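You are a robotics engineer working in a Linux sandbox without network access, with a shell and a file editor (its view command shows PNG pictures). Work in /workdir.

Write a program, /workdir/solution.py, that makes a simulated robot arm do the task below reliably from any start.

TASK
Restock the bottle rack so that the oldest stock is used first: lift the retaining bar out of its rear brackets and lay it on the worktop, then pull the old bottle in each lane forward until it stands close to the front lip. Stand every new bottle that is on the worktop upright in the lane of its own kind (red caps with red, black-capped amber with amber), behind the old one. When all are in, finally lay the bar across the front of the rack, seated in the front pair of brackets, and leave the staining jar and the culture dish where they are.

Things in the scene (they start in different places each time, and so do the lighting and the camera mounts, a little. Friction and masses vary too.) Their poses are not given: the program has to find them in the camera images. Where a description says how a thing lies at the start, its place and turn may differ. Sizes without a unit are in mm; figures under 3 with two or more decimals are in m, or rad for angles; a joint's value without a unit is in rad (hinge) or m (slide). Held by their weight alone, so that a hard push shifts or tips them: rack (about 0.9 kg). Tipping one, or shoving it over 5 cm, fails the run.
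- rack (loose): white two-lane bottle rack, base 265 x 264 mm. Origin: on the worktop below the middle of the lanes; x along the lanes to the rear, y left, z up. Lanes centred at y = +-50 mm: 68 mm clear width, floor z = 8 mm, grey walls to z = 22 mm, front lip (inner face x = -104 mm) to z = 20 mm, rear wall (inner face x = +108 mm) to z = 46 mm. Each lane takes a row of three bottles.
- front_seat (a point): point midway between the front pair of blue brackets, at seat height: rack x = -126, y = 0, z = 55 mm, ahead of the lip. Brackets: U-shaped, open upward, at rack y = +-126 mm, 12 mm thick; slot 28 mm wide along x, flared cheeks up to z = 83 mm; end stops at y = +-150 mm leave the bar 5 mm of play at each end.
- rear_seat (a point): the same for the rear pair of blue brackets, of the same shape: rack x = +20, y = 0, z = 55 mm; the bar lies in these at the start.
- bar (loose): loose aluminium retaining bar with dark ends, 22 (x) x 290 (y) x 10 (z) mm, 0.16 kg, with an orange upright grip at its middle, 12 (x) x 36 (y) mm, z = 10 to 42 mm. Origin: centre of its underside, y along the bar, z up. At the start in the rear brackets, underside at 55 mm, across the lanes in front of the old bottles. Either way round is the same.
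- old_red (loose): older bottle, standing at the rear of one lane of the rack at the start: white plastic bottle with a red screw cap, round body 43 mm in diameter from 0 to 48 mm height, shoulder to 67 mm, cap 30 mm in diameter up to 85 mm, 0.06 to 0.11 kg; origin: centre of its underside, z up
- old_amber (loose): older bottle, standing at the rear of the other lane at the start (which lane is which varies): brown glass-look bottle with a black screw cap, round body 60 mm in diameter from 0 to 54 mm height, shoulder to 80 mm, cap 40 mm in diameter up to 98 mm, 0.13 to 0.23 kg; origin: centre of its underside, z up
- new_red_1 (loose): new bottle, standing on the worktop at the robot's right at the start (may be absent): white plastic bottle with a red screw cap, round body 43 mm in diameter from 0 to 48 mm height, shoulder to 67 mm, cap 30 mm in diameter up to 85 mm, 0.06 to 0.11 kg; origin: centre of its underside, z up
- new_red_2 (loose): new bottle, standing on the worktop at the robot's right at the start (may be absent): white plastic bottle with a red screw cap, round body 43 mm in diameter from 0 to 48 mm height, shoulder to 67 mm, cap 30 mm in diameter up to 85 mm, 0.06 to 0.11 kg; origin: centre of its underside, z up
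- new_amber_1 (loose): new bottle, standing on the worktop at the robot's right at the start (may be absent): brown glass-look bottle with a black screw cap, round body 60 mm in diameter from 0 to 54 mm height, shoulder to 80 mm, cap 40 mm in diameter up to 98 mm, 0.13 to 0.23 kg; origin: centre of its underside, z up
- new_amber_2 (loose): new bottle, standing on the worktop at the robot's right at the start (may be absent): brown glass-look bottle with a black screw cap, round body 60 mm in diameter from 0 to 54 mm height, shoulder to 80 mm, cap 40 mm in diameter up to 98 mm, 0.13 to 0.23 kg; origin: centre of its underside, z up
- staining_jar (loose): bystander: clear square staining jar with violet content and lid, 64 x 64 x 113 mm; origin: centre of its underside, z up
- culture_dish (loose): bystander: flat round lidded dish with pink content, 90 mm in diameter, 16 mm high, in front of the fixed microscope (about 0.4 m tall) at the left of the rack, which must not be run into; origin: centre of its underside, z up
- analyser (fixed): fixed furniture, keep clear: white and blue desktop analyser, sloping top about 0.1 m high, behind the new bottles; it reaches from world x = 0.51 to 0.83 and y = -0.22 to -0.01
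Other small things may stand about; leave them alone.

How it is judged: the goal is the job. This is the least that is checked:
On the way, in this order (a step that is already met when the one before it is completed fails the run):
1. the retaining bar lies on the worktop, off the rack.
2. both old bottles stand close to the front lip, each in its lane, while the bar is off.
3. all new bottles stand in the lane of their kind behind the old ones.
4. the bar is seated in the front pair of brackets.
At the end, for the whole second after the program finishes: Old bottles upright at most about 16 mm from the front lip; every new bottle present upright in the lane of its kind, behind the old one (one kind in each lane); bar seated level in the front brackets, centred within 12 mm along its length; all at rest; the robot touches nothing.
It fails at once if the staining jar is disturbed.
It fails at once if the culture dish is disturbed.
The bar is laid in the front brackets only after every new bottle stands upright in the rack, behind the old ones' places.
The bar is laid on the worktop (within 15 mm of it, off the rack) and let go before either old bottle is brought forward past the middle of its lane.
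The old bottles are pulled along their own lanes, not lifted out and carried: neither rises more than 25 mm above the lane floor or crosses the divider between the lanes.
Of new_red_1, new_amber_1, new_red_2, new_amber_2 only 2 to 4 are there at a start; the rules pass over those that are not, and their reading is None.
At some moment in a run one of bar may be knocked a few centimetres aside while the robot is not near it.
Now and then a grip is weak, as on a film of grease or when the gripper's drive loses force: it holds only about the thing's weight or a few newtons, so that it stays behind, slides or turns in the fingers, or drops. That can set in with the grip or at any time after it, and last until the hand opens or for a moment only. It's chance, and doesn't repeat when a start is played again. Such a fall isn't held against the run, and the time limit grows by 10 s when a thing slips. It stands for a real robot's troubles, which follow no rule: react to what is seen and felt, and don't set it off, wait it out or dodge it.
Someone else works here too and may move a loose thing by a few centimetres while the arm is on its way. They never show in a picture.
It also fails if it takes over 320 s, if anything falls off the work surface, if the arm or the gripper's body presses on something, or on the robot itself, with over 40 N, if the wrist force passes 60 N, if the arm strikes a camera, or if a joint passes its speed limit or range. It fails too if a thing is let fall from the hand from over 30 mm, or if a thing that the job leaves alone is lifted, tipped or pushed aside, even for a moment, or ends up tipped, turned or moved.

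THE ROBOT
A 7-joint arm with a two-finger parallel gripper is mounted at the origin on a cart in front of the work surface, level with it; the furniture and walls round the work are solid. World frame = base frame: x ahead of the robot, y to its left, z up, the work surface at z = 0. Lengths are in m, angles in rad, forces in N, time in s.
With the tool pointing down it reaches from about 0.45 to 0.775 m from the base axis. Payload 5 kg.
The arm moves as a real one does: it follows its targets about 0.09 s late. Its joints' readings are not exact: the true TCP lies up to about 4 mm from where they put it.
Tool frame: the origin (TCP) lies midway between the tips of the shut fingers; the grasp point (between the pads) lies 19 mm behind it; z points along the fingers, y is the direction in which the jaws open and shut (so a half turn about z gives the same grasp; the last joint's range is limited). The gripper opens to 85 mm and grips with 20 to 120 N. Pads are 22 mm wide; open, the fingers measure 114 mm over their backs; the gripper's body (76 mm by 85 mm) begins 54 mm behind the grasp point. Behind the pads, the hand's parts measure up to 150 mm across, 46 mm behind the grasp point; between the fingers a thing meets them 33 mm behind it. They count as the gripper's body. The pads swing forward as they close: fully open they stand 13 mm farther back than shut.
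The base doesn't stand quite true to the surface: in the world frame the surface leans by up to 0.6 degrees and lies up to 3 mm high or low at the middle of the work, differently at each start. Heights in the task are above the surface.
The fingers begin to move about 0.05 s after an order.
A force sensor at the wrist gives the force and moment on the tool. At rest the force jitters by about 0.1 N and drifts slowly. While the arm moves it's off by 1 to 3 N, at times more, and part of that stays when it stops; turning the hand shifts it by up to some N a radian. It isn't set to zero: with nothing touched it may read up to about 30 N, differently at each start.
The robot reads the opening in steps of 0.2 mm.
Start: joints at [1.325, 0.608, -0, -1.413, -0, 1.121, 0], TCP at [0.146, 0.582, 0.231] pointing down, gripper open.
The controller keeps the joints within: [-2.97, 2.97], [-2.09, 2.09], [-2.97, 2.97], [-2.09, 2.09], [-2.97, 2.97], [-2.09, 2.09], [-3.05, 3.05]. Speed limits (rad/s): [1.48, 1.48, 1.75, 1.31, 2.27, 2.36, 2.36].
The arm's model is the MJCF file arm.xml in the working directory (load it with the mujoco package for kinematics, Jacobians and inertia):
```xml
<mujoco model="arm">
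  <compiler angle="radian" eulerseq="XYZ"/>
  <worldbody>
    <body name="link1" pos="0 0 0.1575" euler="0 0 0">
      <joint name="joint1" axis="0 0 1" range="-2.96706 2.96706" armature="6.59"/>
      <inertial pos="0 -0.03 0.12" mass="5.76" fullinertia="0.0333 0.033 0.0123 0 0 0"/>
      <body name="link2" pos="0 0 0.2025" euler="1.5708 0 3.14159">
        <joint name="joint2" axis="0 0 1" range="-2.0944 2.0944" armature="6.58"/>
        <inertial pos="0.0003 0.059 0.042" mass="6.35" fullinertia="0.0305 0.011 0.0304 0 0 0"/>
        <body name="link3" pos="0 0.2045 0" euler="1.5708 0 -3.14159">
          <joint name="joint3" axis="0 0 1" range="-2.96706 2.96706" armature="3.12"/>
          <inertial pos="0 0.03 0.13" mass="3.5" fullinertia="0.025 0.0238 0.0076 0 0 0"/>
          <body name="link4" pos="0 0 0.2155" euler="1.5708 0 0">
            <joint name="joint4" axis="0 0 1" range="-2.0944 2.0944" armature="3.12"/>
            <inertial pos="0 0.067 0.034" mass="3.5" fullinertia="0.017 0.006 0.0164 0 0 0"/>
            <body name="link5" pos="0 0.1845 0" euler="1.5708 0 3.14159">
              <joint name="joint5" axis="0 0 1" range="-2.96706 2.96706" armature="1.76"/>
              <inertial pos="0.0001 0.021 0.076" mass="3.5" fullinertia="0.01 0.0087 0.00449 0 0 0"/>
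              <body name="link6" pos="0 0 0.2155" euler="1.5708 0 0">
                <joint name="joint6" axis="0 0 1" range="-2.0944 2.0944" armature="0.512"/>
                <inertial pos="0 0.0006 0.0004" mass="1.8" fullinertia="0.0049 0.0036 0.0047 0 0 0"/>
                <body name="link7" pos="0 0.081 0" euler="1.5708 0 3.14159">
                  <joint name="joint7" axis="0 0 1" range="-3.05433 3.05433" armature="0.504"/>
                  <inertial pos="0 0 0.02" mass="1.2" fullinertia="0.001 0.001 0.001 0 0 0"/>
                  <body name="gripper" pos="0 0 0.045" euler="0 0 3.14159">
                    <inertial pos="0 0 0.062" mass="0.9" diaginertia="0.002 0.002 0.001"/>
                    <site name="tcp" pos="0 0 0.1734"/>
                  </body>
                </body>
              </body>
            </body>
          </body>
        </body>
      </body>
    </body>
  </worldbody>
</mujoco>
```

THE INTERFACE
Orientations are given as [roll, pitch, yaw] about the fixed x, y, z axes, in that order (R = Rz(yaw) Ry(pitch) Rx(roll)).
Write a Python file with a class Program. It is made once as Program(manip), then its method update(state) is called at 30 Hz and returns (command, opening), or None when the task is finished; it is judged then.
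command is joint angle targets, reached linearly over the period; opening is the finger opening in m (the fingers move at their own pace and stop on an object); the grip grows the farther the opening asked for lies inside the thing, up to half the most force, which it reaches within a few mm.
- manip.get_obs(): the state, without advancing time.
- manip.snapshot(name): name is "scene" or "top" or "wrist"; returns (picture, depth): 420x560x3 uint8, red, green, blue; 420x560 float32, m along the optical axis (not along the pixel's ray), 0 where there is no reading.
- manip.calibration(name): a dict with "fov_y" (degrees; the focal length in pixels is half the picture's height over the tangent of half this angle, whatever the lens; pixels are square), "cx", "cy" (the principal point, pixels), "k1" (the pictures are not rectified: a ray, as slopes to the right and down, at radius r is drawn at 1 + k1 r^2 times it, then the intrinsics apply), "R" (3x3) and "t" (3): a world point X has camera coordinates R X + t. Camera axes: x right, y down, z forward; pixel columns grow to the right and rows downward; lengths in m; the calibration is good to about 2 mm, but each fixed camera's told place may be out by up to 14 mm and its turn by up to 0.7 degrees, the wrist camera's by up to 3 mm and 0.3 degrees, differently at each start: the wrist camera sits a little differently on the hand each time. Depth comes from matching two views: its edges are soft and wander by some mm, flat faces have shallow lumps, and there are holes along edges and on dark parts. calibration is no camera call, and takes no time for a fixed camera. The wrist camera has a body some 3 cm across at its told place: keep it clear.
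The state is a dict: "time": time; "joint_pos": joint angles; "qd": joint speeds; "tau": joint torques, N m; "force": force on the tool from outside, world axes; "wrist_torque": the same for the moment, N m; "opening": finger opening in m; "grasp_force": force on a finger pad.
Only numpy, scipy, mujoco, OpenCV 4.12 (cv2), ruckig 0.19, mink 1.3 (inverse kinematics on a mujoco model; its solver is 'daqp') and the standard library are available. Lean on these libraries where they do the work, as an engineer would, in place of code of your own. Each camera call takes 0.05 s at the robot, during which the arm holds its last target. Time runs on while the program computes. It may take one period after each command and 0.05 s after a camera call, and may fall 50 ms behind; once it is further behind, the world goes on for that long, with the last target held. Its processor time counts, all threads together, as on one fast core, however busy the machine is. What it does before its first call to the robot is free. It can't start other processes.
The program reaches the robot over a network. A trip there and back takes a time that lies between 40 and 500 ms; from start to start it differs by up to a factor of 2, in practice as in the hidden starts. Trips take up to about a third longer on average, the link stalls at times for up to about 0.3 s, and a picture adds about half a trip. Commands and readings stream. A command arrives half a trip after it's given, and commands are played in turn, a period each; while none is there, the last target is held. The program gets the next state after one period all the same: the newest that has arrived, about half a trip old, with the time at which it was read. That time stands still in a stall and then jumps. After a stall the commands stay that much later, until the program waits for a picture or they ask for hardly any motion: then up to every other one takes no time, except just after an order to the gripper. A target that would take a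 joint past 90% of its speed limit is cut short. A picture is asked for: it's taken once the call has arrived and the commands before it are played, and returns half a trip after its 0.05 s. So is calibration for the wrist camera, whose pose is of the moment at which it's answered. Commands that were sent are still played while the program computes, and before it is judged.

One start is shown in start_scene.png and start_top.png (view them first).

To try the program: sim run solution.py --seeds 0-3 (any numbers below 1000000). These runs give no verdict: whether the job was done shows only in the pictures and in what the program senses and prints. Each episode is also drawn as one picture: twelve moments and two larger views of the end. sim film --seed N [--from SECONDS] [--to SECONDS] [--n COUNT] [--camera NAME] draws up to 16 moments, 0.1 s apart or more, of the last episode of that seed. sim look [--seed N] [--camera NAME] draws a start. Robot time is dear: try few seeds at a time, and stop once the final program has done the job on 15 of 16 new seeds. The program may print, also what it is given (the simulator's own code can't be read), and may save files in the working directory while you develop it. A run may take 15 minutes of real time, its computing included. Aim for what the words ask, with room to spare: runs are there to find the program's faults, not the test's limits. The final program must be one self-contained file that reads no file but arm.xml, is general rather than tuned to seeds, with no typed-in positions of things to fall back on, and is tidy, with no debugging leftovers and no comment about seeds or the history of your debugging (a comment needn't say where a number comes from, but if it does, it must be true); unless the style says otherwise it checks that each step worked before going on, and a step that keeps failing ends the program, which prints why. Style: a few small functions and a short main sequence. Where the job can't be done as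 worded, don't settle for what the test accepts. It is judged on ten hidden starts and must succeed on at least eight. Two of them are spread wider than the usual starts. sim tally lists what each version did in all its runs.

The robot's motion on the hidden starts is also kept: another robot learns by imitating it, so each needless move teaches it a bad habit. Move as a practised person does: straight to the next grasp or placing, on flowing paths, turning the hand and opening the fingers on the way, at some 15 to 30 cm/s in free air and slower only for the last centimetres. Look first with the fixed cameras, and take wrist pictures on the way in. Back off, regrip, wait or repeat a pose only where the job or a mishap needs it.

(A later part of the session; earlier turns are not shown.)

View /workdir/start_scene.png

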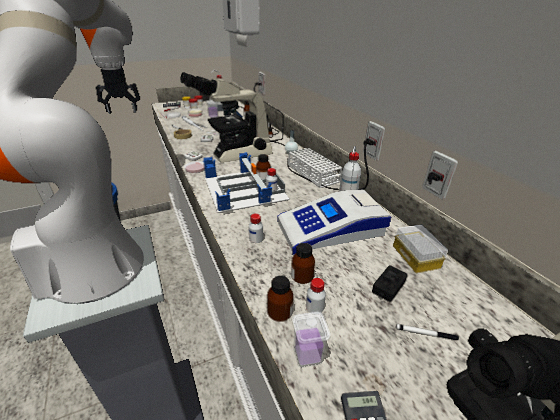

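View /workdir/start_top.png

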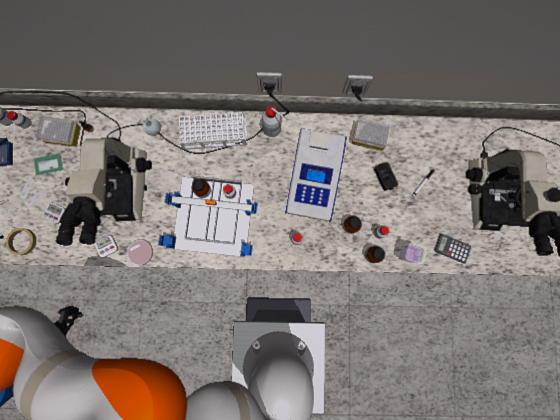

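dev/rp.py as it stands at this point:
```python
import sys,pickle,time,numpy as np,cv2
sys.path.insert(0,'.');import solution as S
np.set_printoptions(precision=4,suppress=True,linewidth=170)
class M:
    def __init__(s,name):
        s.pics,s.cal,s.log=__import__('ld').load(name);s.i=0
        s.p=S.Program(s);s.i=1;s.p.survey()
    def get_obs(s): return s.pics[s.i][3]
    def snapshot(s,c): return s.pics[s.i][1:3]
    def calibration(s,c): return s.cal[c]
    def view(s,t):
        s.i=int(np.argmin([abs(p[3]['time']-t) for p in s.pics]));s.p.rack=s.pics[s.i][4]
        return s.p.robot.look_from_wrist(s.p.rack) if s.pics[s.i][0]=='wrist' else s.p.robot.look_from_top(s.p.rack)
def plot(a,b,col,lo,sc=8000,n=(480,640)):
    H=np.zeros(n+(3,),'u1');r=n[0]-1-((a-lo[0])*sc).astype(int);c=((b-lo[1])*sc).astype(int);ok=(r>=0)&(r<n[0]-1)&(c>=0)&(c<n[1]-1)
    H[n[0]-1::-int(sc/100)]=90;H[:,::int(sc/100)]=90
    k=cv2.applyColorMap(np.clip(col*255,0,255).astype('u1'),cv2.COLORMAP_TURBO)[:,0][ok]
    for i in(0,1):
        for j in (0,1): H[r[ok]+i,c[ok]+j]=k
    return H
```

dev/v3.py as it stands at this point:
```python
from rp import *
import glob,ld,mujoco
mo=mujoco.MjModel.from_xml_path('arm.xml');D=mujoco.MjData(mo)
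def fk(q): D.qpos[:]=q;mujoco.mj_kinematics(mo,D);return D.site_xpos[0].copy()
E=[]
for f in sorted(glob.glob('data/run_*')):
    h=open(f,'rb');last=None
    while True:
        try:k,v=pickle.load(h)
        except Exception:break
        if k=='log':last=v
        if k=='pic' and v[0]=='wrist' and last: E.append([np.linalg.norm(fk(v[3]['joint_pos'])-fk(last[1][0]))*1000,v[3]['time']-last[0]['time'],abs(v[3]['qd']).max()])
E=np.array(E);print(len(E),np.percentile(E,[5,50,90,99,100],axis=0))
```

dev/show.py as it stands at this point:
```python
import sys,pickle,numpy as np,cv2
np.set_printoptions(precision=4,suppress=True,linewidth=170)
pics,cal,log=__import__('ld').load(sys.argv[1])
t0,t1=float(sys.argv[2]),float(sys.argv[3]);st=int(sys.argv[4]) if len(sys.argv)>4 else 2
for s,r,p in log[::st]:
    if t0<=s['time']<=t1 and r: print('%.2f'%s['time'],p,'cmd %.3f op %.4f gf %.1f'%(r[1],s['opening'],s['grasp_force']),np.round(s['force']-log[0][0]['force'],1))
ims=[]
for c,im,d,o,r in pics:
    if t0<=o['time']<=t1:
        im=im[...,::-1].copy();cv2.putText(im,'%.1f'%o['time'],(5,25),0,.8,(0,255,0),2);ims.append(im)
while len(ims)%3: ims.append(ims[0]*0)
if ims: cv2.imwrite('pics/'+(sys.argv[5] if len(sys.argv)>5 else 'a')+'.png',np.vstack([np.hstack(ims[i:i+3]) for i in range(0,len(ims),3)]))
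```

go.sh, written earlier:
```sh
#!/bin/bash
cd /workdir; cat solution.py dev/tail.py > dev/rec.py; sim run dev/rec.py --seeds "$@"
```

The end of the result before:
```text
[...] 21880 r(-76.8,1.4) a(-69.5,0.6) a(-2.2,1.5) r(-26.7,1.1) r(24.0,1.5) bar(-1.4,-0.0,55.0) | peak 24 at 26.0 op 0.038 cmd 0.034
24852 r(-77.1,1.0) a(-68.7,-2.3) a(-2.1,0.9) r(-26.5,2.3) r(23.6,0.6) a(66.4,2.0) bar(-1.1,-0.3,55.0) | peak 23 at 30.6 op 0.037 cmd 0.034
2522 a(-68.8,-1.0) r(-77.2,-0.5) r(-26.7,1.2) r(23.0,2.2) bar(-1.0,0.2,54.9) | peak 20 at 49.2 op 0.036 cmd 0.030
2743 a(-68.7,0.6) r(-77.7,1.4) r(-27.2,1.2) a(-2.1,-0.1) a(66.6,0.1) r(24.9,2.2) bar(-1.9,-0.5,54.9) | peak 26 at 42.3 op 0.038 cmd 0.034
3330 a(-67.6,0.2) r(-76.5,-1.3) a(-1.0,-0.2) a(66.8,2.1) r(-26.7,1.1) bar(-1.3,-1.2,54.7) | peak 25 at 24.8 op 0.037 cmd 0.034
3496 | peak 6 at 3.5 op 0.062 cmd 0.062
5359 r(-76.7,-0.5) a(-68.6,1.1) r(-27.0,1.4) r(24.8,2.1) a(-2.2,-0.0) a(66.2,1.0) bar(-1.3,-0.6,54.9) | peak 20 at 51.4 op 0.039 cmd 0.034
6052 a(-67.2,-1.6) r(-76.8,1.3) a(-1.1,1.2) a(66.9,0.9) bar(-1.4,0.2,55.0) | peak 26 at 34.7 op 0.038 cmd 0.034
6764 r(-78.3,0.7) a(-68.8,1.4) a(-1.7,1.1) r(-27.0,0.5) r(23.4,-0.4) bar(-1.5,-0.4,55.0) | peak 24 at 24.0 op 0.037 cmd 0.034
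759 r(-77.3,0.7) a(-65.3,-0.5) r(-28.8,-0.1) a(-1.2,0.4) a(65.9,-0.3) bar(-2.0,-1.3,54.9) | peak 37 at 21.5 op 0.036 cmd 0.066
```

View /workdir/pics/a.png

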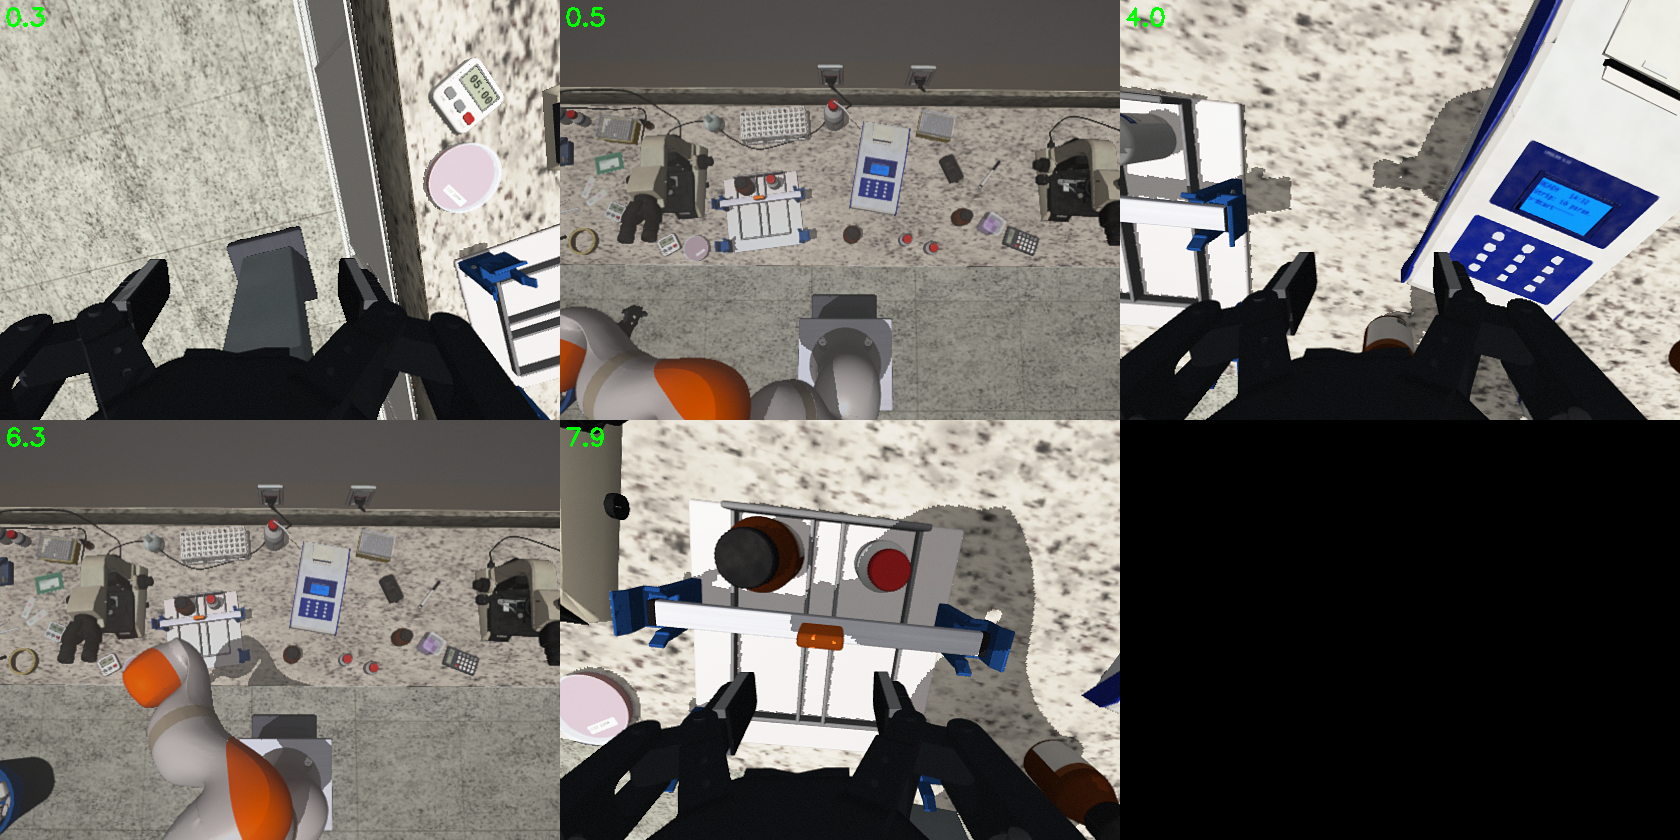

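```bash
cd /workdir; cat > dev/v3.py <<'E'
from rp import *
import glob
R=[]
for n in [f[9:-4] for f in sorted(glob.glob('data/run_*'))]:
    if n=='3496':continue
    m=M(n);row=[]
    for p in m.pics[-2:]:
        v=m.view(p[3]['time']);r=S.refine_rack(v,m.p.rack);b=S.find_bar(v,r);z=m.p.robot.tool()[0]
        row.append((r,b,z,v.plane))
    (r0,b0,z0,p0),(r1,b1,z1,p1)=row
    print(n,'drack',(r1-r0)*1000,'bar-tcp hover',(b0.origin-z0)[:2]*1000,'rel',(b1.origin-z1)[:2]*1000,'bar in r0',S.to_local(r0,b1.origin)[:2]*1000,'pitch',np.round([b0.angles[1],b1.angles[1]],3))
    i=[k for k,p in enumerate(m.pics) if p[0]=='wrist' and .02<p[3]['opening']<.04 and k>5][:-1]
    for k in i:
        r0=S.refine_rack(m.view(m.pics[k][3]['time']),m.p.rack);z0=m.p.robot.tool()[0];v=m.view(m.pics[k+1][3]['time']);r1=S.refine_rack(v,m.p.rack);z=m.p.robot.tool()[0]
        B=[b for b in S.find_bottles(v) if S.gap(b.top,z)<.02]
        if B: R.append([*(r1-r0)*1000,*(B[0].top-z)[:2]*1000,S.to_local(r0,z)[1]*1000-50*np.sign(S.to_local(r0,z)[1]),np.sign(S.to_local(r0,z)[1])])
R=np.array(R)
for s in(-1,1):print(s,R[R[:,-1]==s].mean(0),R[R[:,-1]==s].std(0))
E
OMP_NUM_THREADS=1 python dev/v3.py;python dev/show.py 759 18.8 21.8 3 c
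```

```text
16267 drack [ 1.3511 -0.219   0.1385] bar-tcp hover [5.2929 0.0869] rel [ 5.4165 -0.7373] bar in r0 [-125.9814   -0.7413] pitch [0.008 0.002]
18538 drack [ 1.3475 -1.551  -6.5224] bar-tcp hover [0.1042 0.0536] rel [0.2628 0.0101] bar in r0 [-126.07     -0.0809] pitch [0.015 0.005]
19712 drack [0.3638 0.1702 3.3382] bar-tcp hover [0.4228 0.2465] rel [0.4269 0.573 ] bar in r0 [-126.0573    0.4067] pitch [0.007 0.005]
20871 drack [ 1.2074  0.2277 -0.8311] bar-tcp hover [-0.0093  0.154 ] rel [0.4129 0.4778] bar in r0 [-125.7937    0.404 ] pitch [0.012 0.003]
21111 drack [ 1.5609  0.2588 -0.616 ] bar-tcp hover [-4.0359 -0.4603] rel [-3.8532 -0.6187] bar in r0 [-126.0422   -0.0732] pitch [0.009 0.004]
21804 drack [1.5513 0.1016 0.0417] bar-tcp hover [-4.557  -0.3012] rel [-4.9535 -1.0963] bar in r0 [-126.2172   -0.7477] pitch [-0.014  0.002]
21880 drack [ 1.2099  0.064  -0.6406] bar-tcp hover [0.7333 0.0875] rel [0.513  0.1014] bar in r0 [-126.1689    0.0702] pitch [0.003 0.003]
24852 drack [ 1.0621 -0.0589 -0.1674] bar-tcp hover [ 0.2711 -0.0232] rel [ 0.4034 -0.3782] bar in r0 [-126.0617   -0.2953] pitch [0.014 0.005]
2522 drack [ 0.5905 -0.8052 -1.2244] bar-tcp hover [ 1.2607 -0.1089] rel [ 1.2173 -0.5839] bar in r0 [-126.217    -0.2784] pitch [0.016 0.012]
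2743 drack [ 1.5949  0.219  -0.9604] bar-tcp hover [0.1824 0.1287] rel [ 0.1036 -0.261 ] bar in r0 [-126.2664   -0.2987] pitch [0.01  0.003]
3330 drack [ 1.2155  0.5633 -0.4797] bar-tcp hover [0.5606 0.2011] rel [ 0.5543 -0.4358] bar in r0 [-126.082    -0.6242] pitch [0.003 0.008]
5359 drack [1.179  0.3844 0.1452] bar-tcp hover [0.3045 0.0588] rel [ 0.2568 -0.3833] bar in r0 [-126.1144   -0.3767] pitch [0.001 0.011]
6052 drack [ 1.2951 -0.0793  0.1115] bar-tcp hover [ 0.0997 -0.0401] rel [ 0.0299 -0.0796] bar in r0 [-126.113     0.0244] pitch [0.003 0.001]
6764 drack [1.1853 0.3458 0.0656] bar-tcp hover [0.9336 0.0756] rel [ 0.7971 -0.1656] bar in r0 [-126.3068   -0.1672] pitch [0.009 0.009]
759 drack [ 1.8827  0.5513 -0.4064] bar-tcp hover [-4.2225  0.0805] rel [-4.4689 -0.6045] bar in r0 [-126.0866   -0.6614] pitch [-0.009  0.002]
-1 [ 0.2259 -0.745   0.4742  0.4819  0.5333 -0.0042 -1.    ] [0.4264 0.2728 1.3036 0.4846 0.6396 0.0104 0.    ]
1 [ 0.233  -0.3142  0.7312  0.3719  0.583   0.0042  1.    ] [0.4825 0.3563 1.3726 0.9123 0.7476 0.0111 0.    ]
18.80 [ 0.6591  0.1143  0.0945 -0.0066  0.      0.    ] cmd 0.043 op 0.0659 gf 0.0 [-1.  -1.  -0.2]
18.91 [ 0.6591  0.1143  0.0945 -0.0066  0.      0.    ] cmd 0.043 op 0.0659 gf 0.0 [ 0.2 -0.4 -0.2]
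19.00 [ 0.6591  0.1143  0.0945 -0.0066  0.      0.    ] cmd 0.040 op 0.0659 gf 0.0 [-0.1 -1.1 -0.3]
19.11 [ 0.6591  0.1143  0.0945 -0.0066  0.      0.    ] cmd 0.034 op 0.0530 gf 0.0 [-0.2 -1.1 -0.1]
19.21 [ 0.6591  0.1143  0.0945 -0.0066  0.      0.    ] cmd 0.034 op 0.0418 gf 0.0 [-0.1 -1.3  0. ]
19.30 [ 0.6591  0.1143  0.0945 -0.0066  0.      0.    ] cmd 0.034 op 0.0379 gf 37.0 [-0.8 -1.   8.3]
19.41 [ 0.6591  0.1143  0.0961 -0.0066  0.      0.    ] cmd 0.034 op 0.0371 gf 59.0 [-1.9 -0.9  9.2]
19.51 [ 0.6572  0.1143  0.0975 -0.0066  0.      0.    ] cmd 0.034 op 0.0371 gf 59.0 [-1.9 -0.9  9.2]
19.61 [ 0.65    0.1143  0.0975 -0.0066  0.      0.    ] cmd 0.034 op 0.0370 gf 60.1 [-0.2 -1.4 -2.3]
19.67 [ 0.641   0.1144  0.0975 -0.0066  0.      0.    ] cmd 0.034 op 0.0370 gf 60.1 [ 0.4 -0.7 -1.7]
19.79 [ 0.632   0.1144  0.0975 -0.0066  0.      0.    ] cmd 0.034 op 0.0370 gf 59.5 [ 2.1 -0.9 -2.1]
19.91 [ 0.623   0.1144  0.0976 -0.0066  0.      0.    ] cmd 0.034 op 0.0370 gf 45.6 [ 1.8 -1.3  2. ]
19.98 [ 0.614   0.1145  0.0976 -0.0066  0.      0.    ] cmd 0.034 op 0.0370 gf 45.0 [ 0.5 -0.8  1.6]
20.09 [ 0.605   0.1145  0.0976 -0.0066  0.      0.    ] cmd 0.034 op 0.0370 gf 44.2 [ 1.  -0.8  2. ]
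20.20 [ 0.596   0.1145  0.0976 -0.0066  0.      0.    ] cmd 0.034 op 0.0370 gf 43.5 [ 0.4 -2.   3.1]
20.30 [ 0.587   0.1145  0.0977 -0.0066  0.      0.    ] cmd 0.034 op 0.0370 gf 43.0 [ 0.2 -0.6  4. ]
20.39 [ 0.578   0.1146  0.0977 -0.0066  0.      0.    ] cmd 0.034 op 0.0370 gf 42.5 [ 1.6 -0.7  3.7]
20.50 [ 0.569   0.1146  0.0977 -0.0066  0.      0.    ] cmd 0.034 op 0.0370 gf 42.0 [ 1.  -1.6  4.2]
20.60 [ 0.56    0.1146  0.0977 -0.0066  0.      0.    ] cmd 0.034 op 0.0370 gf 43.8 [ 1.  -0.9  3.7]
20.68 [ 0.551   0.1146  0.0978 -0.0066  0.      0.    ] cmd 0.034 op 0.0370 gf 43.8 [ 0.7 -1.1  2.8]
20.80 [ 0.542   0.1147  0.0978 -0.0066  0.      0.    ] cmd 0.034 op 0.0368 gf 43.8 [-0.4 -1.9  3.1]
20.91 [ 0.533   0.1147  0.0978 -0.0066  0.      0.    ] cmd 0.034 op 0.0368 gf 43.7 [0.4 0.8 3.4]
21.00 [ 0.524   0.1147  0.0978 -0.0066  0.      0.    ] cmd 0.034 op 0.0362 gf 59.5 [ 0.8 -0.3  0.8]
21.10 [ 0.517   0.1147  0.0976 -0.0066  0.      0.    ] cmd 0.034 op 0.0362 gf 59.6 [ 0.7  0.8 -0.2]
21.20 [ 0.5153  0.1147  0.096  -0.0066  0.      0.    ] cmd 0.034 op 0.0362 gf 59.8 [ 0.4 -1.  -2.5]
21.23 [ 0.5153  0.1147  0.0959 -0.0066  0.      0.    ] cmd 0.066 op 0.0362 gf 59.8 [-0.1  0.1 -1.6]
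21.39 [ 0.5153  0.1147  0.0959 -0.0066  0.      0.    ] cmd 0.066 op 0.0362 gf 62.6 [ 3.1 -1.  19.6]
21.49 [ 0.5153  0.1147  0.0959 -0.0066  0.      0.    ] cmd 0.066 op 0.0362 gf 64.7 [ 6.3 -2.7 36. ]
```

```bash
cd /workdir && cat solution.py
```

```bash
cd /workdir && cat dev/rp.py dev/go.sh dev/tail.py dev/drop.py; ls data
```

```text
"""Restock the bottle rack, oldest stock first.

The top camera gives the layout; a wrist picture above each grasp and placing gives the exact
place. The hand points down, with its jaws across the lanes and its camera to the rear.
Steps are generators that yield one set of joint targets per control period.
Lengths are in m; a "height" is measured from the worktop as the picture at hand shows it.
"""
from collections import namedtuple
from contextlib import suppress
from itertools import product

import cv2
import mink
import mujoco
import numpy as np
import ruckig
from scipy import ndimage, optimize
from scipy.spatial.transform import Rotation

Kind = namedtuple("Kind", "name radius body_height cap_radius height")
# top: the middle of the cap's face; axis: from base to cap if the bottle has fallen, otherwise None
Bottle = namedtuple("Bottle", "kind top axis", defaults=[None])
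Bar = namedtuple("Bar", "origin angles")        # angles: yaw, pitch, roll
Leg = namedtuple("Leg", "pose speed blend")     # the next leg sets in `blend` before this one ends

RED = Kind("red", 0.0215, 0.048, 0.015, 0.085)
AMBER = Kind("amber", 0.030, 0.054, 0.020, 0.098)
KINDS, CAP_HEIGHT = (RED, AMBER), 0.018
LANE_Y, LANE_FLOOR, LIP_X = 0.050, 0.008, -0.104
FRONT_SEAT, REAR_SEAT = np.array([-0.126, 0, 0.055]), np.array([0.020, 0, 0.055])
BAR_HALF, BAR_TOP, GRIP_TOP, GRIP_WIDTH = np.array([0.011, 0.145]), 0.010, 0.042, 0.036
# Parts of things as boxes: centre x, y, z and half sizes.
BAR_PARTS = np.array([[0, 0, 0.005, 0.011, 0.145, 0.005], [0, 0, 0.021, 0.006, 0.018, 0.021]])
WALLS = np.array([[0, y, 0, 0.106, 0.0015, 0.022] for y in (-0.0855, -0.0145, 0.0145, 0.0855)]
                 + [[-0.106, 0, 0, 0.002, 0.087, 0.020], [0.1105, 0, 0, 0.0025, 0.090, 0.046]])
BRACKET = [[0, 0.126, 0, 0.022, 0.006, 0.055], [-0.018, 0.126, 0, 0.004, 0.006, 0.073],
           [0.018, 0.126, 0, 0.004, 0.006, 0.073], [0, 0.1515, 0.062, 0.017, 0.0015, 0.011]]
BRACKET_PARTS = np.array([[seat[0] + x, side * y, *rest] for seat in (FRONT_SEAT, REAR_SEAT)
                          for side in (-1, 1) for x, y, *rest in BRACKET])
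BRACKETS = np.array([[seat[0], y, 0.065, 0.020, 0.020, 0.025]
                     for seat in (FRONT_SEAT, REAR_SEAT) for y in (-0.141, 0.141)])
RACK_BASE = np.array([[-0.014, 0, 0, 0.133, 0.132, 0.010]])
CELL = 0.004                                    # pixel size of plan views

PERIOD = 1 / 30
JOINT_SPEED = 0.75 * np.array([1.48, 1.48, 1.75, 1.31, 2.27, 2.36, 2.36])
FAST, PULL, SLOW = 0.30, 0.09, 0.04             # m/s
NEAR_REACH, FAR_REACH = 0.45, 0.775
HOVER = 0.160                                   # height of the empty hand on its way
CARRY = 0.128                                   # height of a carried thing's underside, clear of the jar
CAP_DEPTH, GRIP_DEPTH = 0.015, 0.026            # how far the finger tips reach down a thing
PLAY, SQUEEZE = 0.026, 0.006                    # opening beyond and inside a thing's width
FULL_OPENING, SET_DOWN_GAP = 0.085, 0.0015
FRONT_GAP, ROW_GAP = 0.005, 0.008               # left before the first bottle and between bottles
LEAN = np.pi / 4                                # of the hand, either way, to stand a bottle up
BUMP_FORCE, FIRM_GRIP = 15.0, 30.0              # N
TRIES = 5
UP = np.array([0.0, 0.0, 1.0])


class Mishap(Exception):
    """A step did not work and may be tried again."""


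class Regrip(Mishap):
    """A mishap that leaves the thing standing under the hand, so that no search is needed."""


class GiveUp(Exception):
    """The job cannot be finished."""


# ---------------------------------------------------------------- geometry

def turn(yaw, pitch=0.0, roll=0.0):
    return Rotation.from_euler("ZYX", [yaw, pitch, roll]).as_matrix()


def hand_rotation(*angles):
    return turn(*angles) * [1, -1, -1]


def hand_pose(position, yaw, pitch=0.0, roll=0.0):
    """The TCP's place and the hand's turn away from pointing straight down; pitch is about the jaw axis."""
    return np.array([*position, yaw, pitch, roll])


def above(point, yaw, level=HOVER):
    return hand_pose([*point[:2], level], yaw)


def raised(pose, by):
    return pose + [0, 0, by, 0, 0, 0]


def to_world(frame, points):
    """Points given in a planar frame (x, y, yaw), in world axes; heights stay as they are."""
    return np.asarray(points) @ turn(frame[2]).T + [frame[0], frame[1], 0]


def to_local(frame, points):
    return (np.asarray(points) - [frame[0], frame[1], 0]) @ turn(frame[2])


def box_distance(points, boxes):
    """Distance from each point to the nearest of the boxes, negative inside."""
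    beyond = np.abs(points[..., None, :] - boxes[:, :3]) - boxes[:, 3:]
    return (np.linalg.norm(np.maximum(beyond, 0), axis=-1) + np.minimum(beyond.max(-1), 0)).min(-1)


def settle(misfit, guess):
    """The parameters near the guess with the least misfit, heedless of stray points."""
    return optimize.least_squares(misfit, guess, loss="cauchy", f_scale=0.001, x_scale="jac", ftol=1e-3).x


def gap(a, b):
    """Horizontal distance."""
    return np.linalg.norm(np.asarray(a)[..., :2] - np.asarray(b)[..., :2], axis=-1)


def in_reach(point):
    return np.linalg.norm(point[:2]) < FAR_REACH + 0.03


def thin(points, count):
    return points[::max(1, len(points) // count)]


def fit_plane(points):
    """Coefficients (a, b, c) of z = a x + b y + c."""
    return np.linalg.lstsq(np.c_[points[:, :2], np.ones(len(points))], points[:, 2], rcond=None)[0]


def outline(points):
    """Centre, short side and long side of the points' footprint."""
    xy = points[:, :2].astype(np.float32)
    centre, sides, _ = cv2.minAreaRect(xy)
    return np.array(centre), min(sides), max(sides)


# ---------------------------------------------------------------- seeing

def pixel_rays(calibration, shape):
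    focal = shape[0] / 2 / np.tan(np.radians(calibration["fov_y"]) / 2)
    matrix = np.array([[focal, 0, calibration["cx"]], [0, focal, calibration["cy"]], [0, 0, 1]])
    pixels = np.indices(shape, np.float32)[::-1].reshape(2, -1).T.reshape(-1, 1, 2)
    slopes = cv2.undistortPoints(pixels, matrix, np.array([calibration["k1"], 0, 0, 0]))
    return np.dstack([slopes.reshape(*shape, 2), np.ones(shape, np.float32)])


class View:
    """A picture as points (x, y, height above the worktop) with their colours."""

    def __init__(self, picture, world, seen, rack, noise):
        self.noise, self.seen = noise, seen     # noise: how far the heights may be out
        self.hue, self.saturation, self.value = cv2.split(cv2.cvtColor(picture, cv2.COLOR_RGB2HSV))
        low = thin(world[seen & (np.abs(world[..., 2]) < 0.04)], 3000)
        if rack is not None:
            low = low[box_distance(to_local(rack, low) * [1, 1, 0], RACK_BASE) > 0.01]
        self.plane = np.array([0, 0, np.median(low[:, 2])])
        for band in (0.010, 0.005, 0.003, 0.003):
            self.plane = fit_plane(low[np.abs(low[:, 2] - self.surface(low)) < band])
        self.height = (world[..., 2] - self.surface(world)).astype(np.float32)
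        self.points = np.dstack([world[..., :2], self.height])
        self.light = np.median(self.value[seen & (np.abs(self.height) < 0.003)])

    def surface(self, points):
        return points[..., 0] * self.plane[0] + points[..., 1] * self.plane[1] + self.plane[2]

    def world(self, points):
        """The world positions of points given by x, y and height."""
        return points + UP * self.surface(points)[..., None]

    def world_pose(self, pose):
        return raised(pose, self.surface(pose))

    def coloured(self, hue, spread, saturation):
        return self.seen & ((self.hue.astype(int) - hue + spread) % 180 <= 2 * spread) & (
            self.saturation > saturation)

    def dark(self, share):
        return self.seen & (self.value < share * self.light)

    def between(self, low, high):
        return self.seen & (self.height > low) & (self.height < high)

    def solid(self):
        """Pixels that do not lie on the smeared edge between a thing and its background."""
        step = cv2.morphologyEx(cv2.medianBlur(self.height, 3), cv2.MORPH_GRADIENT, np.ones((3, 3)))
        return self.seen & (step < 2.7 * self.noise)

    def things(self, height):
        """Points on everything that is higher than this."""
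        return self.points[self.solid() & (self.height > height)]

    def blobs(self, mask, least):
        """The points of each connected patch of the mask."""
        closed = cv2.morphologyEx(mask.astype(np.uint8), cv2.MORPH_CLOSE, np.ones((3, 3)))
        labels, _ = ndimage.label(closed)
        for label, box in enumerate(ndimage.find_objects(labels), 1):
            inside = (labels[box] == label) & mask[box]
            if inside.sum() >= least:
                yield self.points[box][inside]

    def top_face(self, blob):
        """The blob's highest points, and their height."""
        face = blob[np.abs(blob[:, 2] - np.percentile(blob[:, 2], 80)) < self.noise]
        return face, np.median(face[:, 2])


def bracket_points(view):
    return view.points[view.coloured(108, 7, 100) & view.between(0.045, 0.095)]


def wall_points(view):
    height = cv2.medianBlur(np.where(view.seen, view.height, 0), 3)
    ridge = cv2.morphologyEx(height, cv2.MORPH_TOPHAT, np.ones((13, 13))) > 0.007
    crest = height > cv2.dilate(height, np.ones((5, 5))) - 0.003
    level = view.between(0.016, 0.026) | view.between(0.040, 0.050)
    return view.points[ridge & crest & level & (view.saturation < 70)]


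def template(boxes):
    """A blurred plan of some parts of the rack, CELL to the pixel, with the rack's origin in the middle."""
    grid = np.dstack([*np.mgrid[-45:46, -45:46] * CELL, np.zeros((91, 91))])
    return np.exp(-(box_distance(grid, boxes * [1, 1, 0, 1, 1, 1]).clip(0) / 0.005) ** 2).astype(np.float32)


BRACKET_PLAN, WALL_PLAN = template(BRACKETS), template(WALLS)


def search_rack(parts, guess, reach, swing):
    """The frame near the guess at which the (points, plan) pairs overlap most."""
    steps = int(reach / CELL)
    size = len(BRACKET_PLAN) + 2 * steps
    best = (-1, None)
    for yaw in guess[2] + np.arange(-swing, swing + 0.01, 0.035):
        frame, score = (*guess[:2], yaw), 0
        for points, plan in parts:
            cells = np.rint(to_local(frame, points)[:, :2] / CELL).astype(int) + size // 2
            filled = np.zeros((size, size), np.float32)
            filled[tuple(cells[np.all((cells >= 0) & (cells < size), axis=1)].T)] = 1
            score = score + cv2.matchTemplate(filled, plan, cv2.TM_CCORR)
        shift = (np.array(np.unravel_index(score.argmax(), score.shape)) - steps) * CELL
        if score.max() > best[0]:
            best = (score.max(), np.array([*to_world(frame, [*shift, 0])[:2], yaw]))
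    return best[1]


def locate_rack(view):
    """The rack's rough frame, from its four brackets in a picture of the whole worktop."""
    points = bracket_points(view)
    rack = search_rack([(points, BRACKET_PLAN)], [0.6, 0, 0], 0.45, 0.525)
    local = to_local(rack, points)
    if sum((box_distance(local, box[None]) < 0.003).sum() > 15 for box in BRACKETS) < 3:
        raise GiveUp("the rack is not to be seen")
    return rack


def refine_rack(view, guess):
    """The rack's exact frame, from the faces of its walls and brackets in a wrist picture."""
    parts = [(thin(bracket_points(view), 2000), BRACKET_PLAN), (thin(wall_points(view), 1000), WALL_PLAN)]
    rack = search_rack(parts, guess, 0.06, 0.175)
    level = view.between(0.011, 0.052) | view.between(0.058, 0.070) & view.coloured(108, 7, 100)
    points = view.points[level & view.solid()]
    points = thin(points[box_distance(to_local(rack, points) * [1, 1, 0], RACK_BASE) < 0.03], 1500)
    boxes = np.vstack([WALLS, BRACKET_PARTS])
    points = points[box_distance(to_local(rack, points), boxes) < 0.006]
    if len(points) < 200:
        raise Mishap("the rack is not where it was")
    return settle(lambda frame: box_distance(to_local(frame, points), boxes), rack)


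def cap_colour(view, kind):
    return view.coloured(0, 5, 110) & ~view.dark(0.3) if kind is RED else view.dark(0.6)


def find_bottles(view):
    """All upright bottles, known by the colour, size and height of their caps."""
    bottles = []
    for kind in KINDS:
        low, high = kind.height - 1.5 * view.noise, kind.height + LANE_FLOOR + 1.5 * view.noise
        for blob in view.blobs(cap_colour(view, kind) & view.between(low, high), 15):
            face, height = view.top_face(blob)
            centre, short, long = outline(face)
            misfit = max(abs(short - 2 * kind.cap_radius), abs(long - 2 * kind.cap_radius))
            if misfit < 0.004 + 0.8 * view.noise and in_reach(centre):
                bottles.append(Bottle(kind, np.array([*centre, height])))
    return bottles


def nearest(bottles, kind, point, within):
    near = [b for b in bottles if b.kind is kind and gap(b.top, point) < within]
    if not near:
        raise Mishap(f"the {kind.name} bottle is not to be seen")
    return min(near, key=lambda b: gap(b.top, point))


def fit_bar(points, guess):
    """The bar whose faces best fit the points; its place along its length stays as guessed."""
    def bar(p):
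        return Bar(guess.origin + turn(*guess.angles) @ [p[0], 0, p[1]], guess.angles + p[2:])

    def misfit(p):
        return box_distance((points - bar(p).origin) @ turn(*bar(p).angles), BAR_PARTS)

    points = thin(points[misfit(np.zeros(5)) < 0.005], 1000)
    return bar(settle(misfit, np.zeros(5)))


def orange(view, brightness):
    return view.coloured(15, 8, 140) & ~view.dark(brightness) & view.between(0.02, 0.22)


def find_bar(view, rack):
    """The bar, known by its orange grip and the long flat strip below that."""
    for blob in view.blobs(orange(view, 0.42) & view.solid(), 100):
        face = blob[blob[:, 2] > np.percentile(blob[:, 2], 95) - 0.008]
        centre, short, long = outline(face)
        if abs(long - GRIP_WIDTH) > 0.008 or short > 0.018:
            continue
        top = np.array([*centre, np.percentile(face[np.argsort(gap(face, centre))[:30], 2], 70)])
        dx, dy = cv2.fitLine(face[:, :2].astype(np.float32), cv2.DIST_L2, 0, 1e-4, 1e-4).ravel()[:2]
        yaw = (np.arctan2(dy, dx) - rack[2]) % np.pi + rack[2] - np.pi / 2
        near = view.things(max(top[2] - 0.065, 0.005))
        near = near[gap(near, top) < BAR_HALF[1] - 0.01]
        across, along, up = to_local((*centre, yaw), near - UP * top[2]).T
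        in_line = (np.abs(across) < 0.014 + 0.15 * np.abs(along)) & (np.abs(up + 0.02) < 0.025 + 0.2 * np.abs(along))
        near = near[in_line & (box_distance(to_local(rack, near), RACK_BASE) > 0.001)]
        angles = np.radians(list(product(range(-8, 9), [0], range(-12, 13)))) + [yaw, 0, 0]
        turns = Rotation.from_euler("ZYX", angles).as_matrix()
        local = (thin(near, 1000) - top) @ turns
        on_strip = (np.abs(local[..., 0]) < BAR_HALF[0]) & (np.abs(local[..., 2] + GRIP_TOP - BAR_TOP) < 0.002)
        best = on_strip.sum(1).argmax()
< truncated lines 335-667 >
        self.open_for(self.width)
        yield from self.wait_for(lambda: self.state["opening"] > self.width + 0.002)

    def rise(self):
        yield from self.move(Leg(raised(self.pose, max(HOVER - self.pose[2], 0)), FAST, 0))

    def travel(self, goal):
        """Rise to the goal's level, if lower, and go there in one movement."""
        yield from self.move(Leg(raised(self.pose, max(goal[2] - self.pose[2], 0)), FAST, 0.03), Leg(goal, FAST, 0))

    def lift_to(self, goal):
        """Carry the thing just gripped to the goal; put it back if the grip gives as it lifts off."""
        start, self.just_gripped = self.pose, False

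        def watch():
            if not self.firm() and gap(self.pose, start) < 0.003:
                raise Regrip("the grip went weak")
        try:
            yield from self.move(Leg(raised(start, 0.014), SLOW, 0.002),
                                 Leg(raised(start, goal[2] - start[2]), FAST, 0.02), Leg(goal, FAST, 0), watch=watch)
        except Regrip:
            with suppress(Mishap):
                yield from self.move(Leg(raised(start, min(self.pose[2] - start[2], 0.018)), FAST, 0))
            yield from self.release()
            raise

    def descend(self, goal, slow=0.010):
        """Line up over the goal and sink to it, the last stretch slowly; stop at a bump or a slide."""
        calm, slid = self.state["force"], False

        def watch():
            nonlocal slid
            if np.linalg.norm(self.state["force"] - calm) > BUMP_FORCE:
                raise Mishap("the hand bumped into something")
            if slid and self.firm():
                raise Mishap("the load may have slid in the fingers")
            slid = self.loaded and not self.firm()
        yield from self.move(Leg(raised(goal, self.pose[2] - goal[2]), FAST, 0.012),
                             Leg(raised(goal, slow), FAST, 0.004), Leg(goal, SLOW, 0), watch=watch)

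    def draw(self, goal):
        """Ease the gripped thing just off its floor, so as not to drag that along, and draw it to the goal."""
        def watch():
            if not self.firm():
                raise Regrip("the grip went weak")
        yield from self.move(Leg(raised(self.pose, 0.003), SLOW, 0.002), Leg(raised(goal, 0.002), PULL, 0.006),
                             Leg(goal, SLOW, 0), watch=watch)


# ---------------------------------------------------------------- the job

class Program:
    def __init__(self, manip):
        self.robot = Robot(manip)
        self.script = self.main()

    def update(self, state):
        self.robot.state = state
        try:
            joints = next(self.script, None)
        except GiveUp as reason:
            print(f"Stopped: {reason}.")
            return None
        return None if joints is None else (joints, self.robot.opening)

    def main(self):
        self.survey()
        self.robot.open_for(GRIP_WIDTH)
        yield from self.robot.move(Leg(self.standby, FAST, 0.07), Leg(above(self.bar.origin, self.rack[2]), FAST, 0))
        yield from self.attempt(self.park_bar)
        for kind in sorted(self.lanes, key=self.lanes.get, reverse=True):
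            yield from self.attempt(self.pull_old, kind)
        while self.waiting:
            yield from self.attempt(self.stock_next)
        yield from self.attempt(self.seat_bar)
        yield from self.robot.rise()
        print("The rack is restocked.")

    def attempt(self, step, *arguments):
        """Run a step; after a mishap free the hand, unless it still has its load, and try again."""
        robot = self.robot
        for _ in range(TRIES):
            try:
                return (yield from step(*arguments))
            except Mishap as mishap:
                print(f"{robot.state['time']:.1f} s, {step.__name__}: {mishap}.")
                if not robot.loaded:
                    if robot.opening < robot.width:
                        yield from robot.release()
                    yield from robot.rise()
                    if not isinstance(mishap, Regrip):
                        yield from self.survey_again()
        raise GiveUp(f"{step.__name__} failed {TRIES} times")

    # Keeping track of things

    def survey(self):
        """Find the rack and the new bottles in the top camera."""
        self.top, self.top_shift = self.robot.look_from_top(None), np.zeros(3)
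        self.rack = locate_rack(self.top)
        self.bar = Bar(to_world(self.rack, REAR_SEAT), np.array([self.rack[2], 0, 0]))
        self.waiting = self.loose_bottles()
        self.wanted = {kind: 1 + sum(b.kind is kind for b in self.waiting) for kind in KINDS}
        self.stocked, self.lanes, self.old, self.parking = dict.fromkeys(KINDS, 0), {}, {}, None
        # Halfway to the rack and close to the base, the arm clears the microscope and hides little.
        self.standby = (self.robot.pose + above(self.bar.origin, self.rack[2])) / 2
        self.standby[:2] *= NEAR_REACH / np.linalg.norm(self.standby[:2])

    def upright_bottles(self):
        """The bottles that stand in the top view, the nearest to the rack first."""
        bottles = [Bottle(b.kind, b.top + self.top_shift) for b in find_bottles(self.top)]
        return sorted(bottles, key=lambda b: gap(b.top, self.rack))

    def loose_bottles(self):
        return [b for b in self.upright_bottles() if to_local(self.rack, b.top)[1] < -RACK_BASE[0, 4]]

    def inspect_rack(self, view):
        """From the first wrist view: the top camera's error, which lane is which, and room for the bar."""
        rack = refine_rack(view, self.rack)
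        self.top_shift[:2] += (rack - self.rack)[:2]
        self.rack = rack
        self.waiting = self.loose_bottles()
        old = {kind: nearest(find_bottles(view), kind, to_world(rack, [0.08, 0, 0]), 0.1).top for kind in KINDS}
        self.old, self.lanes = old, {kind: LANE_Y * np.sign(to_local(rack, old[kind])[1]) for kind in KINDS}
        self.parking = parking_place(Floorplan((self.top, self.top_shift), (view, 0)), rack)

    def survey_again(self):
        """Stand back and find out from the top camera where the bar and the bottles have got to."""
        yield from self.robot.travel(self.standby)
        self.top = self.robot.look_from_top(self.rack)
        grips = [blob for blob in self.top.blobs(orange(self.top, 0.7), 8) if in_reach(blob[0])]
        if grips:
            self.bar = Bar(max(grips, key=len).mean(0) + self.top_shift, self.bar.angles)
        if all(self.stocked.values()):
            # A fallen bottle comes last, when there is most room for it, unless it lies in the rack.
            strays = [bottle for kind in KINDS for bottle in self.recount(kind)]
            self.waiting = sorted(strays, key=lambda b: gap(b.top, self.rack) + (
                b.axis is not None and gap(b.top, self.rack) > 0.15))
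        else:
            self.old.update({b.kind: b.top for b in self.upright_bottles() if gap(b.top, self.rack) < 0.12})

    def recount(self, kind):
        """Count the bottles of a kind that stand in their slots, and return the others."""
        strays, self.stocked[kind] = [b for b in self.upright_bottles() if b.kind is kind], 0
        while any(placed := [gap(b.top, self.slot(kind)) < 0.012 for b in strays]):
            strays.pop(placed.index(True))
            self.stocked[kind] += 1
        if not self.stocked[kind]:
            raise GiveUp(f"the old {kind.name} bottle no longer stands at the front")
        if self.stocked[kind] + len(strays) < self.wanted[kind]:
            fallen = find_fallen(self.top, kind)
            if fallen is None:
                raise GiveUp(f"one {kind.name} bottle is lost")
            strays.append(fallen._replace(top=fallen.top + self.top_shift))
        return strays

    def slot(self, kind):
        """Where the underside of the lane's next bottle belongs."""
        x = LIP_X + FRONT_GAP + kind.radius + self.stocked[kind] * (2 * kind.radius + ROW_GAP)
        return to_world(self.rack, [x, self.lanes[kind], LANE_FLOOR])

    def look(self):
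        self.view = self.robot.look_from_wrist(self.rack)
        return self.view

    def hover(self, point, yaw, width):
        """Go above the point, opening the fingers for a thing of this width on the way, and look."""
        self.robot.open_for(width)
        yield from self.robot.travel(above(point, yaw))
        return self.look()

    def carry(self, point, yaw, held_at):
        """Carry the load, which is held this far above its underside, to above the point, and look."""
        robot = self.robot
        move = robot.lift_to if robot.just_gripped else robot.travel
        yield from move(above(point, yaw, self.view.surface(robot.pose) + CARRY + held_at))
        view = self.look()
        robot.check_load()
        return view

    # The bar

    def park_bar(self):
        if not self.robot.loaded:
            yield from self.grip_bar()
        place = to_world(self.parking, [0, 0, 0])
        view = yield from self.carry(place, self.parking[2], GRIP_TOP - GRIP_DEPTH)
        yield from self.lay_bar(view, place, self.parking[2], slow=0.010)

    def seat_bar(self):
        if self.waiting:
            raise GiveUp("a bottle has been knocked out of its place")
        if not self.robot.loaded:
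            yield from self.grip_bar()
        view = yield from self.carry(to_world(self.rack, FRONT_SEAT), self.rack[2], GRIP_TOP - GRIP_DEPTH)
        self.rack = refine_rack(view, self.rack)
        yield from self.lay_bar(view, to_world(self.rack, FRONT_SEAT), self.rack[2], slow=0.022)

    def grip_bar(self):
        view = yield from self.hover(self.bar.origin, self.bar.angles[0], GRIP_WIDTH)
        if self.parking is None:
            self.inspect_rack(view)
        self.bar = find_bar(view, self.rack)
        yield from self.robot.descend(view.world_pose(bar_grasp(view.things(self.bar.origin[2] + 0.014), self.bar)))
        yield from self.robot.grip(GRIP_WIDTH)

    def lay_bar(self, view, place, yaw, slow):
        """Lay the bar down level, allowing for how it sits in the hand, and check that it lies in place."""
        held, (position, rotation) = find_bar(view, self.rack), self.robot.tool()
        righting = turn(yaw) @ turn(*held.angles).T
        goal = view.world(place) + UP * SET_DOWN_GAP + righting @ (position - view.world(held.origin))
        angles = Rotation.from_matrix(righting @ rotation * [1, -1, -1]).as_euler("ZYX")
        yield from self.robot.descend(hand_pose(goal, *angles), slow)
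        yield from self.robot.release()
        self.bar = find_bar(self.look(), self.rack)
        error = self.bar.origin - place
        if abs(error[2]) > 0.003 or np.linalg.norm(error) > 0.009 or abs(self.bar.angles[2]) > 0.02:
            raise Regrip("the bar does not lie where it should")

    # The bottles

    def pull_old(self, kind):
        robot = self.robot
        view = yield from self.hover(self.old[kind], self.rack[2], 2 * kind.cap_radius)
        self.rack = refine_rack(view, self.rack)
        bottle = nearest(find_bottles(view), kind, self.old[kind], 0.09)
        goal = view.world(self.slot(kind)) + UP * (kind.height - CAP_DEPTH + SET_DOWN_GAP)
        try:
            yield from self.grip_cap(view, bottle, self.rack[2])
            yield from robot.draw(hand_pose(goal, self.rack[2]))
            yield from self.let_go(kind)
        finally:                                # whatever happens, the bottle is let go in its lane
            robot.loaded, self.old[kind] = False, robot.pose[:3]

    def stock_next(self):
        """Take the next new bottle to its lane; after the last one, check that none is left."""
        if not self.waiting:
            return
        robot, kind = self.robot, self.waiting[0].kind
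        if self.stocked[kind] == 3:
            raise GiveUp(f"the {kind.name} lane is full")
        if not robot.loaded:
            yield from self.grip_new()
        view = yield from self.carry(self.slot(kind), self.rack[2], kind.height - CAP_DEPTH)
        self.rack = refine_rack(view, self.rack)
        base, pitch = held_bottle(view, kind, *robot.tool())
        goal = view.world(self.slot(kind)) + UP * SET_DOWN_GAP - hand_rotation(self.rack[2], pitch) @ base
        yield from robot.descend(hand_pose(goal, self.rack[2], pitch), slow=0.016)
        self.waiting[0] = Bottle(kind, self.slot(kind) + UP * kind.height)
        yield from self.let_go(kind)
        self.waiting.pop(0)
        if all(b.axis is not None for b in self.waiting):
            self.top = robot.look_from_top(self.rack)
            self.waiting = self.waiting or self.loose_bottles()

    def grip_new(self):
        """Grip the first waiting bottle, with the fingers clear of its neighbours."""
        for _ in range(TRIES):
            if self.waiting[0].axis is not None:
                self.waiting[0] = yield from self.stand_up(self.waiting[0])
        kind, top, _ = self.waiting[0]
        self.top.seen &= gap(self.top.points + self.top_shift, top) > kind.radius + 0.01     # no obstacle from now on
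        yaw = grasp_yaw(self.top.things(0.06) + self.top_shift, self.waiting[0], self.rack[2])
        view = yield from self.hover(top, yaw, 2 * kind.cap_radius)
        self.waiting[0] = bottle = nearest(find_bottles(view), kind, top, 0.07)
        yield from self.grip_cap(view, bottle, grasp_yaw(view.things(0.06), bottle, yaw))

    def grip_cap(self, view, bottle, yaw):
        yield from self.robot.descend(hand_pose(view.world(bottle.top) - UP * CAP_DEPTH, yaw))
        yield from self.robot.grip(2 * bottle.kind.cap_radius)

    def let_go(self, kind):
        """Release the bottle and check that it stands in its slot."""
        yield from self.robot.release()
        slot = self.slot(kind)
        error = nearest(find_bottles(self.look()), kind, slot, 0.03).top - slot - UP * kind.height
        if np.linalg.norm(error) > 0.007 or abs(error[2]) > 0.003:
            raise Regrip(f"the {kind.name} bottle does not stand in its place")
        self.stocked[kind] += 1

    def stand_up(self, fallen):
        """Take a fallen bottle to an open place; returns the bottle as it is left there."""
        robot, kind = self.robot, fallen.kind
        view = yield from self.hover(fallen.top - kind.height / 2 * fallen.axis, self.rack[2], 2 * kind.radius)
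        fallen = find_fallen(view, kind)
        if fallen is None:
            raise Mishap(f"the fallen {kind.name} bottle is not to be seen")
        grasp, width, goal, result = plan_righting(self.top, self.top_shift, view, fallen)
        robot.open_for(width)
        yield from robot.descend(view.world_pose(grasp))
        yield from robot.grip(width)
        try:
            yield from robot.lift_to(above(goal, goal[3]))
            yield from robot.descend(view.world_pose(goal))
            yield from robot.release()
        finally:
            robot.loaded = False
        yield from robot.travel(above(goal, goal[3]))
        return result
```

```text
import sys,pickle,time,numpy as np,cv2
sys.path.insert(0,'.');import solution as S
np.set_printoptions(precision=4,suppress=True,linewidth=170)
class M:
    def __init__(s,name):
        s.pics,s.cal,s.log=__import__('ld').load(name);s.i=0
        s.p=S.Program(s);s.i=1;s.p.survey()
    def get_obs(s): return s.pics[s.i][3]
    def snapshot(s,c): return s.pics[s.i][1:3]
    def calibration(s,c): return s.cal[c]
    def view(s,t):
        s.i=int(np.argmin([abs(p[3]['time']-t) for p in s.pics]));s.p.rack=s.pics[s.i][4]
        return s.p.robot.look_from_wrist(s.p.rack) if s.pics[s.i][0]=='wrist' else s.p.robot.look_from_top(s.p.rack)
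def plot(a,b,col,lo,sc=8000,n=(480,640)):
    H=np.zeros(n+(3,),'u1');r=n[0]-1-((a-lo[0])*sc).astype(int);c=((b-lo[1])*sc).astype(int);ok=(r>=0)&(r<n[0]-1)&(c>=0)&(c<n[1]-1)
    H[n[0]-1::-int(sc/100)]=90;H[:,::int(sc/100)]=90
    k=cv2.applyColorMap(np.clip(col*255,0,255).astype('u1'),cv2.COLORMAP_TURBO)[:,0][ok]
    for i in(0,1):
        for j in (0,1): H[r[ok]+i,c[ok]+j]=k
    return H
#!/bin/bash
cd /workdir; cat solution.py dev/tail.py $X > dev/rec.py; sim run dev/rec.py --seeds "$@" > dev/out.txt; python dev/ld.py < dev/out.txt


import pickle as _pk
_Base = Program
class _Rec:
    def __init__(s, m):
        s.m=m; s.prog=None; cal={c:m.calibration(c) for c in ('top','wrist','scene')}; s.cal=cal
        name=int(abs(cal['top']['t'][0])*1e6); print('run',name)
        s.f=open('/workdir/data/run_%d.pkl'%name,'wb'); s.put('cal',cal)
    def put(s,k,v): _pk.dump((k,v),s.f); s.f.flush()
    def get_obs(s): return s.m.get_obs()
    def calibration(s,c): return s.cal[c]
    def snapshot(s,c):
        r=s.m.snapshot(c); s.put('pic',(c,r[0],r[1],s.m.get_obs(),getattr(s.prog,'rack',None))); return r
class Program(_Base):
    def __init__(s,m):
        s.rec=_Rec(m); s.rec.prog=s
        _Base.__init__(s,s.rec)
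    def update(s,st):
        try: r=_Base.update(s,st)
        except Exception:
            import traceback; print(traceback.format_exc()); r=None
        s.rec.put('log',(st,r,s.robot.pose))
        return r

_B2 = Program
class Program(_B2):
    done=False;n=0
    def update(s,st):
        r=_B2.update(s,st);R=s.robot
        if r is None: return r
        if not s.done and R.loaded and s.waiting and all(s.stocked.values()) and abs(R.width-.036)>.001:
            rng=np.random.default_rng(int(abs(s.rec.cal['top']['t'][0])*1e6))
            y=to_local(s.rack,R.pose[:3])[1];lim=rng.uniform(-.27,-.02)
            if R.pose[2]>.18 and y>lim: s.done=True;s.n=10;print('DROP',st['time'],R.pose)
        if s.n>0: s.n-=1;return r[0],R.width+.002
        return r
cap_0.pkl
cap_1.pkl
cap_2.pkl
cap_3.pkl
cap_4.pkl
cap_5.pkl
cap_6.pkl
cap_7.pkl
ex_0.pkl
ex_1.pkl
run_16267.pkl
run_18538.pkl
run_19712.pkl
run_20871.pkl
run_21111.pkl
run_21804.pkl
run_21880.pkl
run_24852.pkl
run_2522.pkl
run_2743.pkl
run_3330.pkl
run_3496.pkl
run_5359.pkl
run_6052.pkl
run_6764.pkl
run_759.pkl
```

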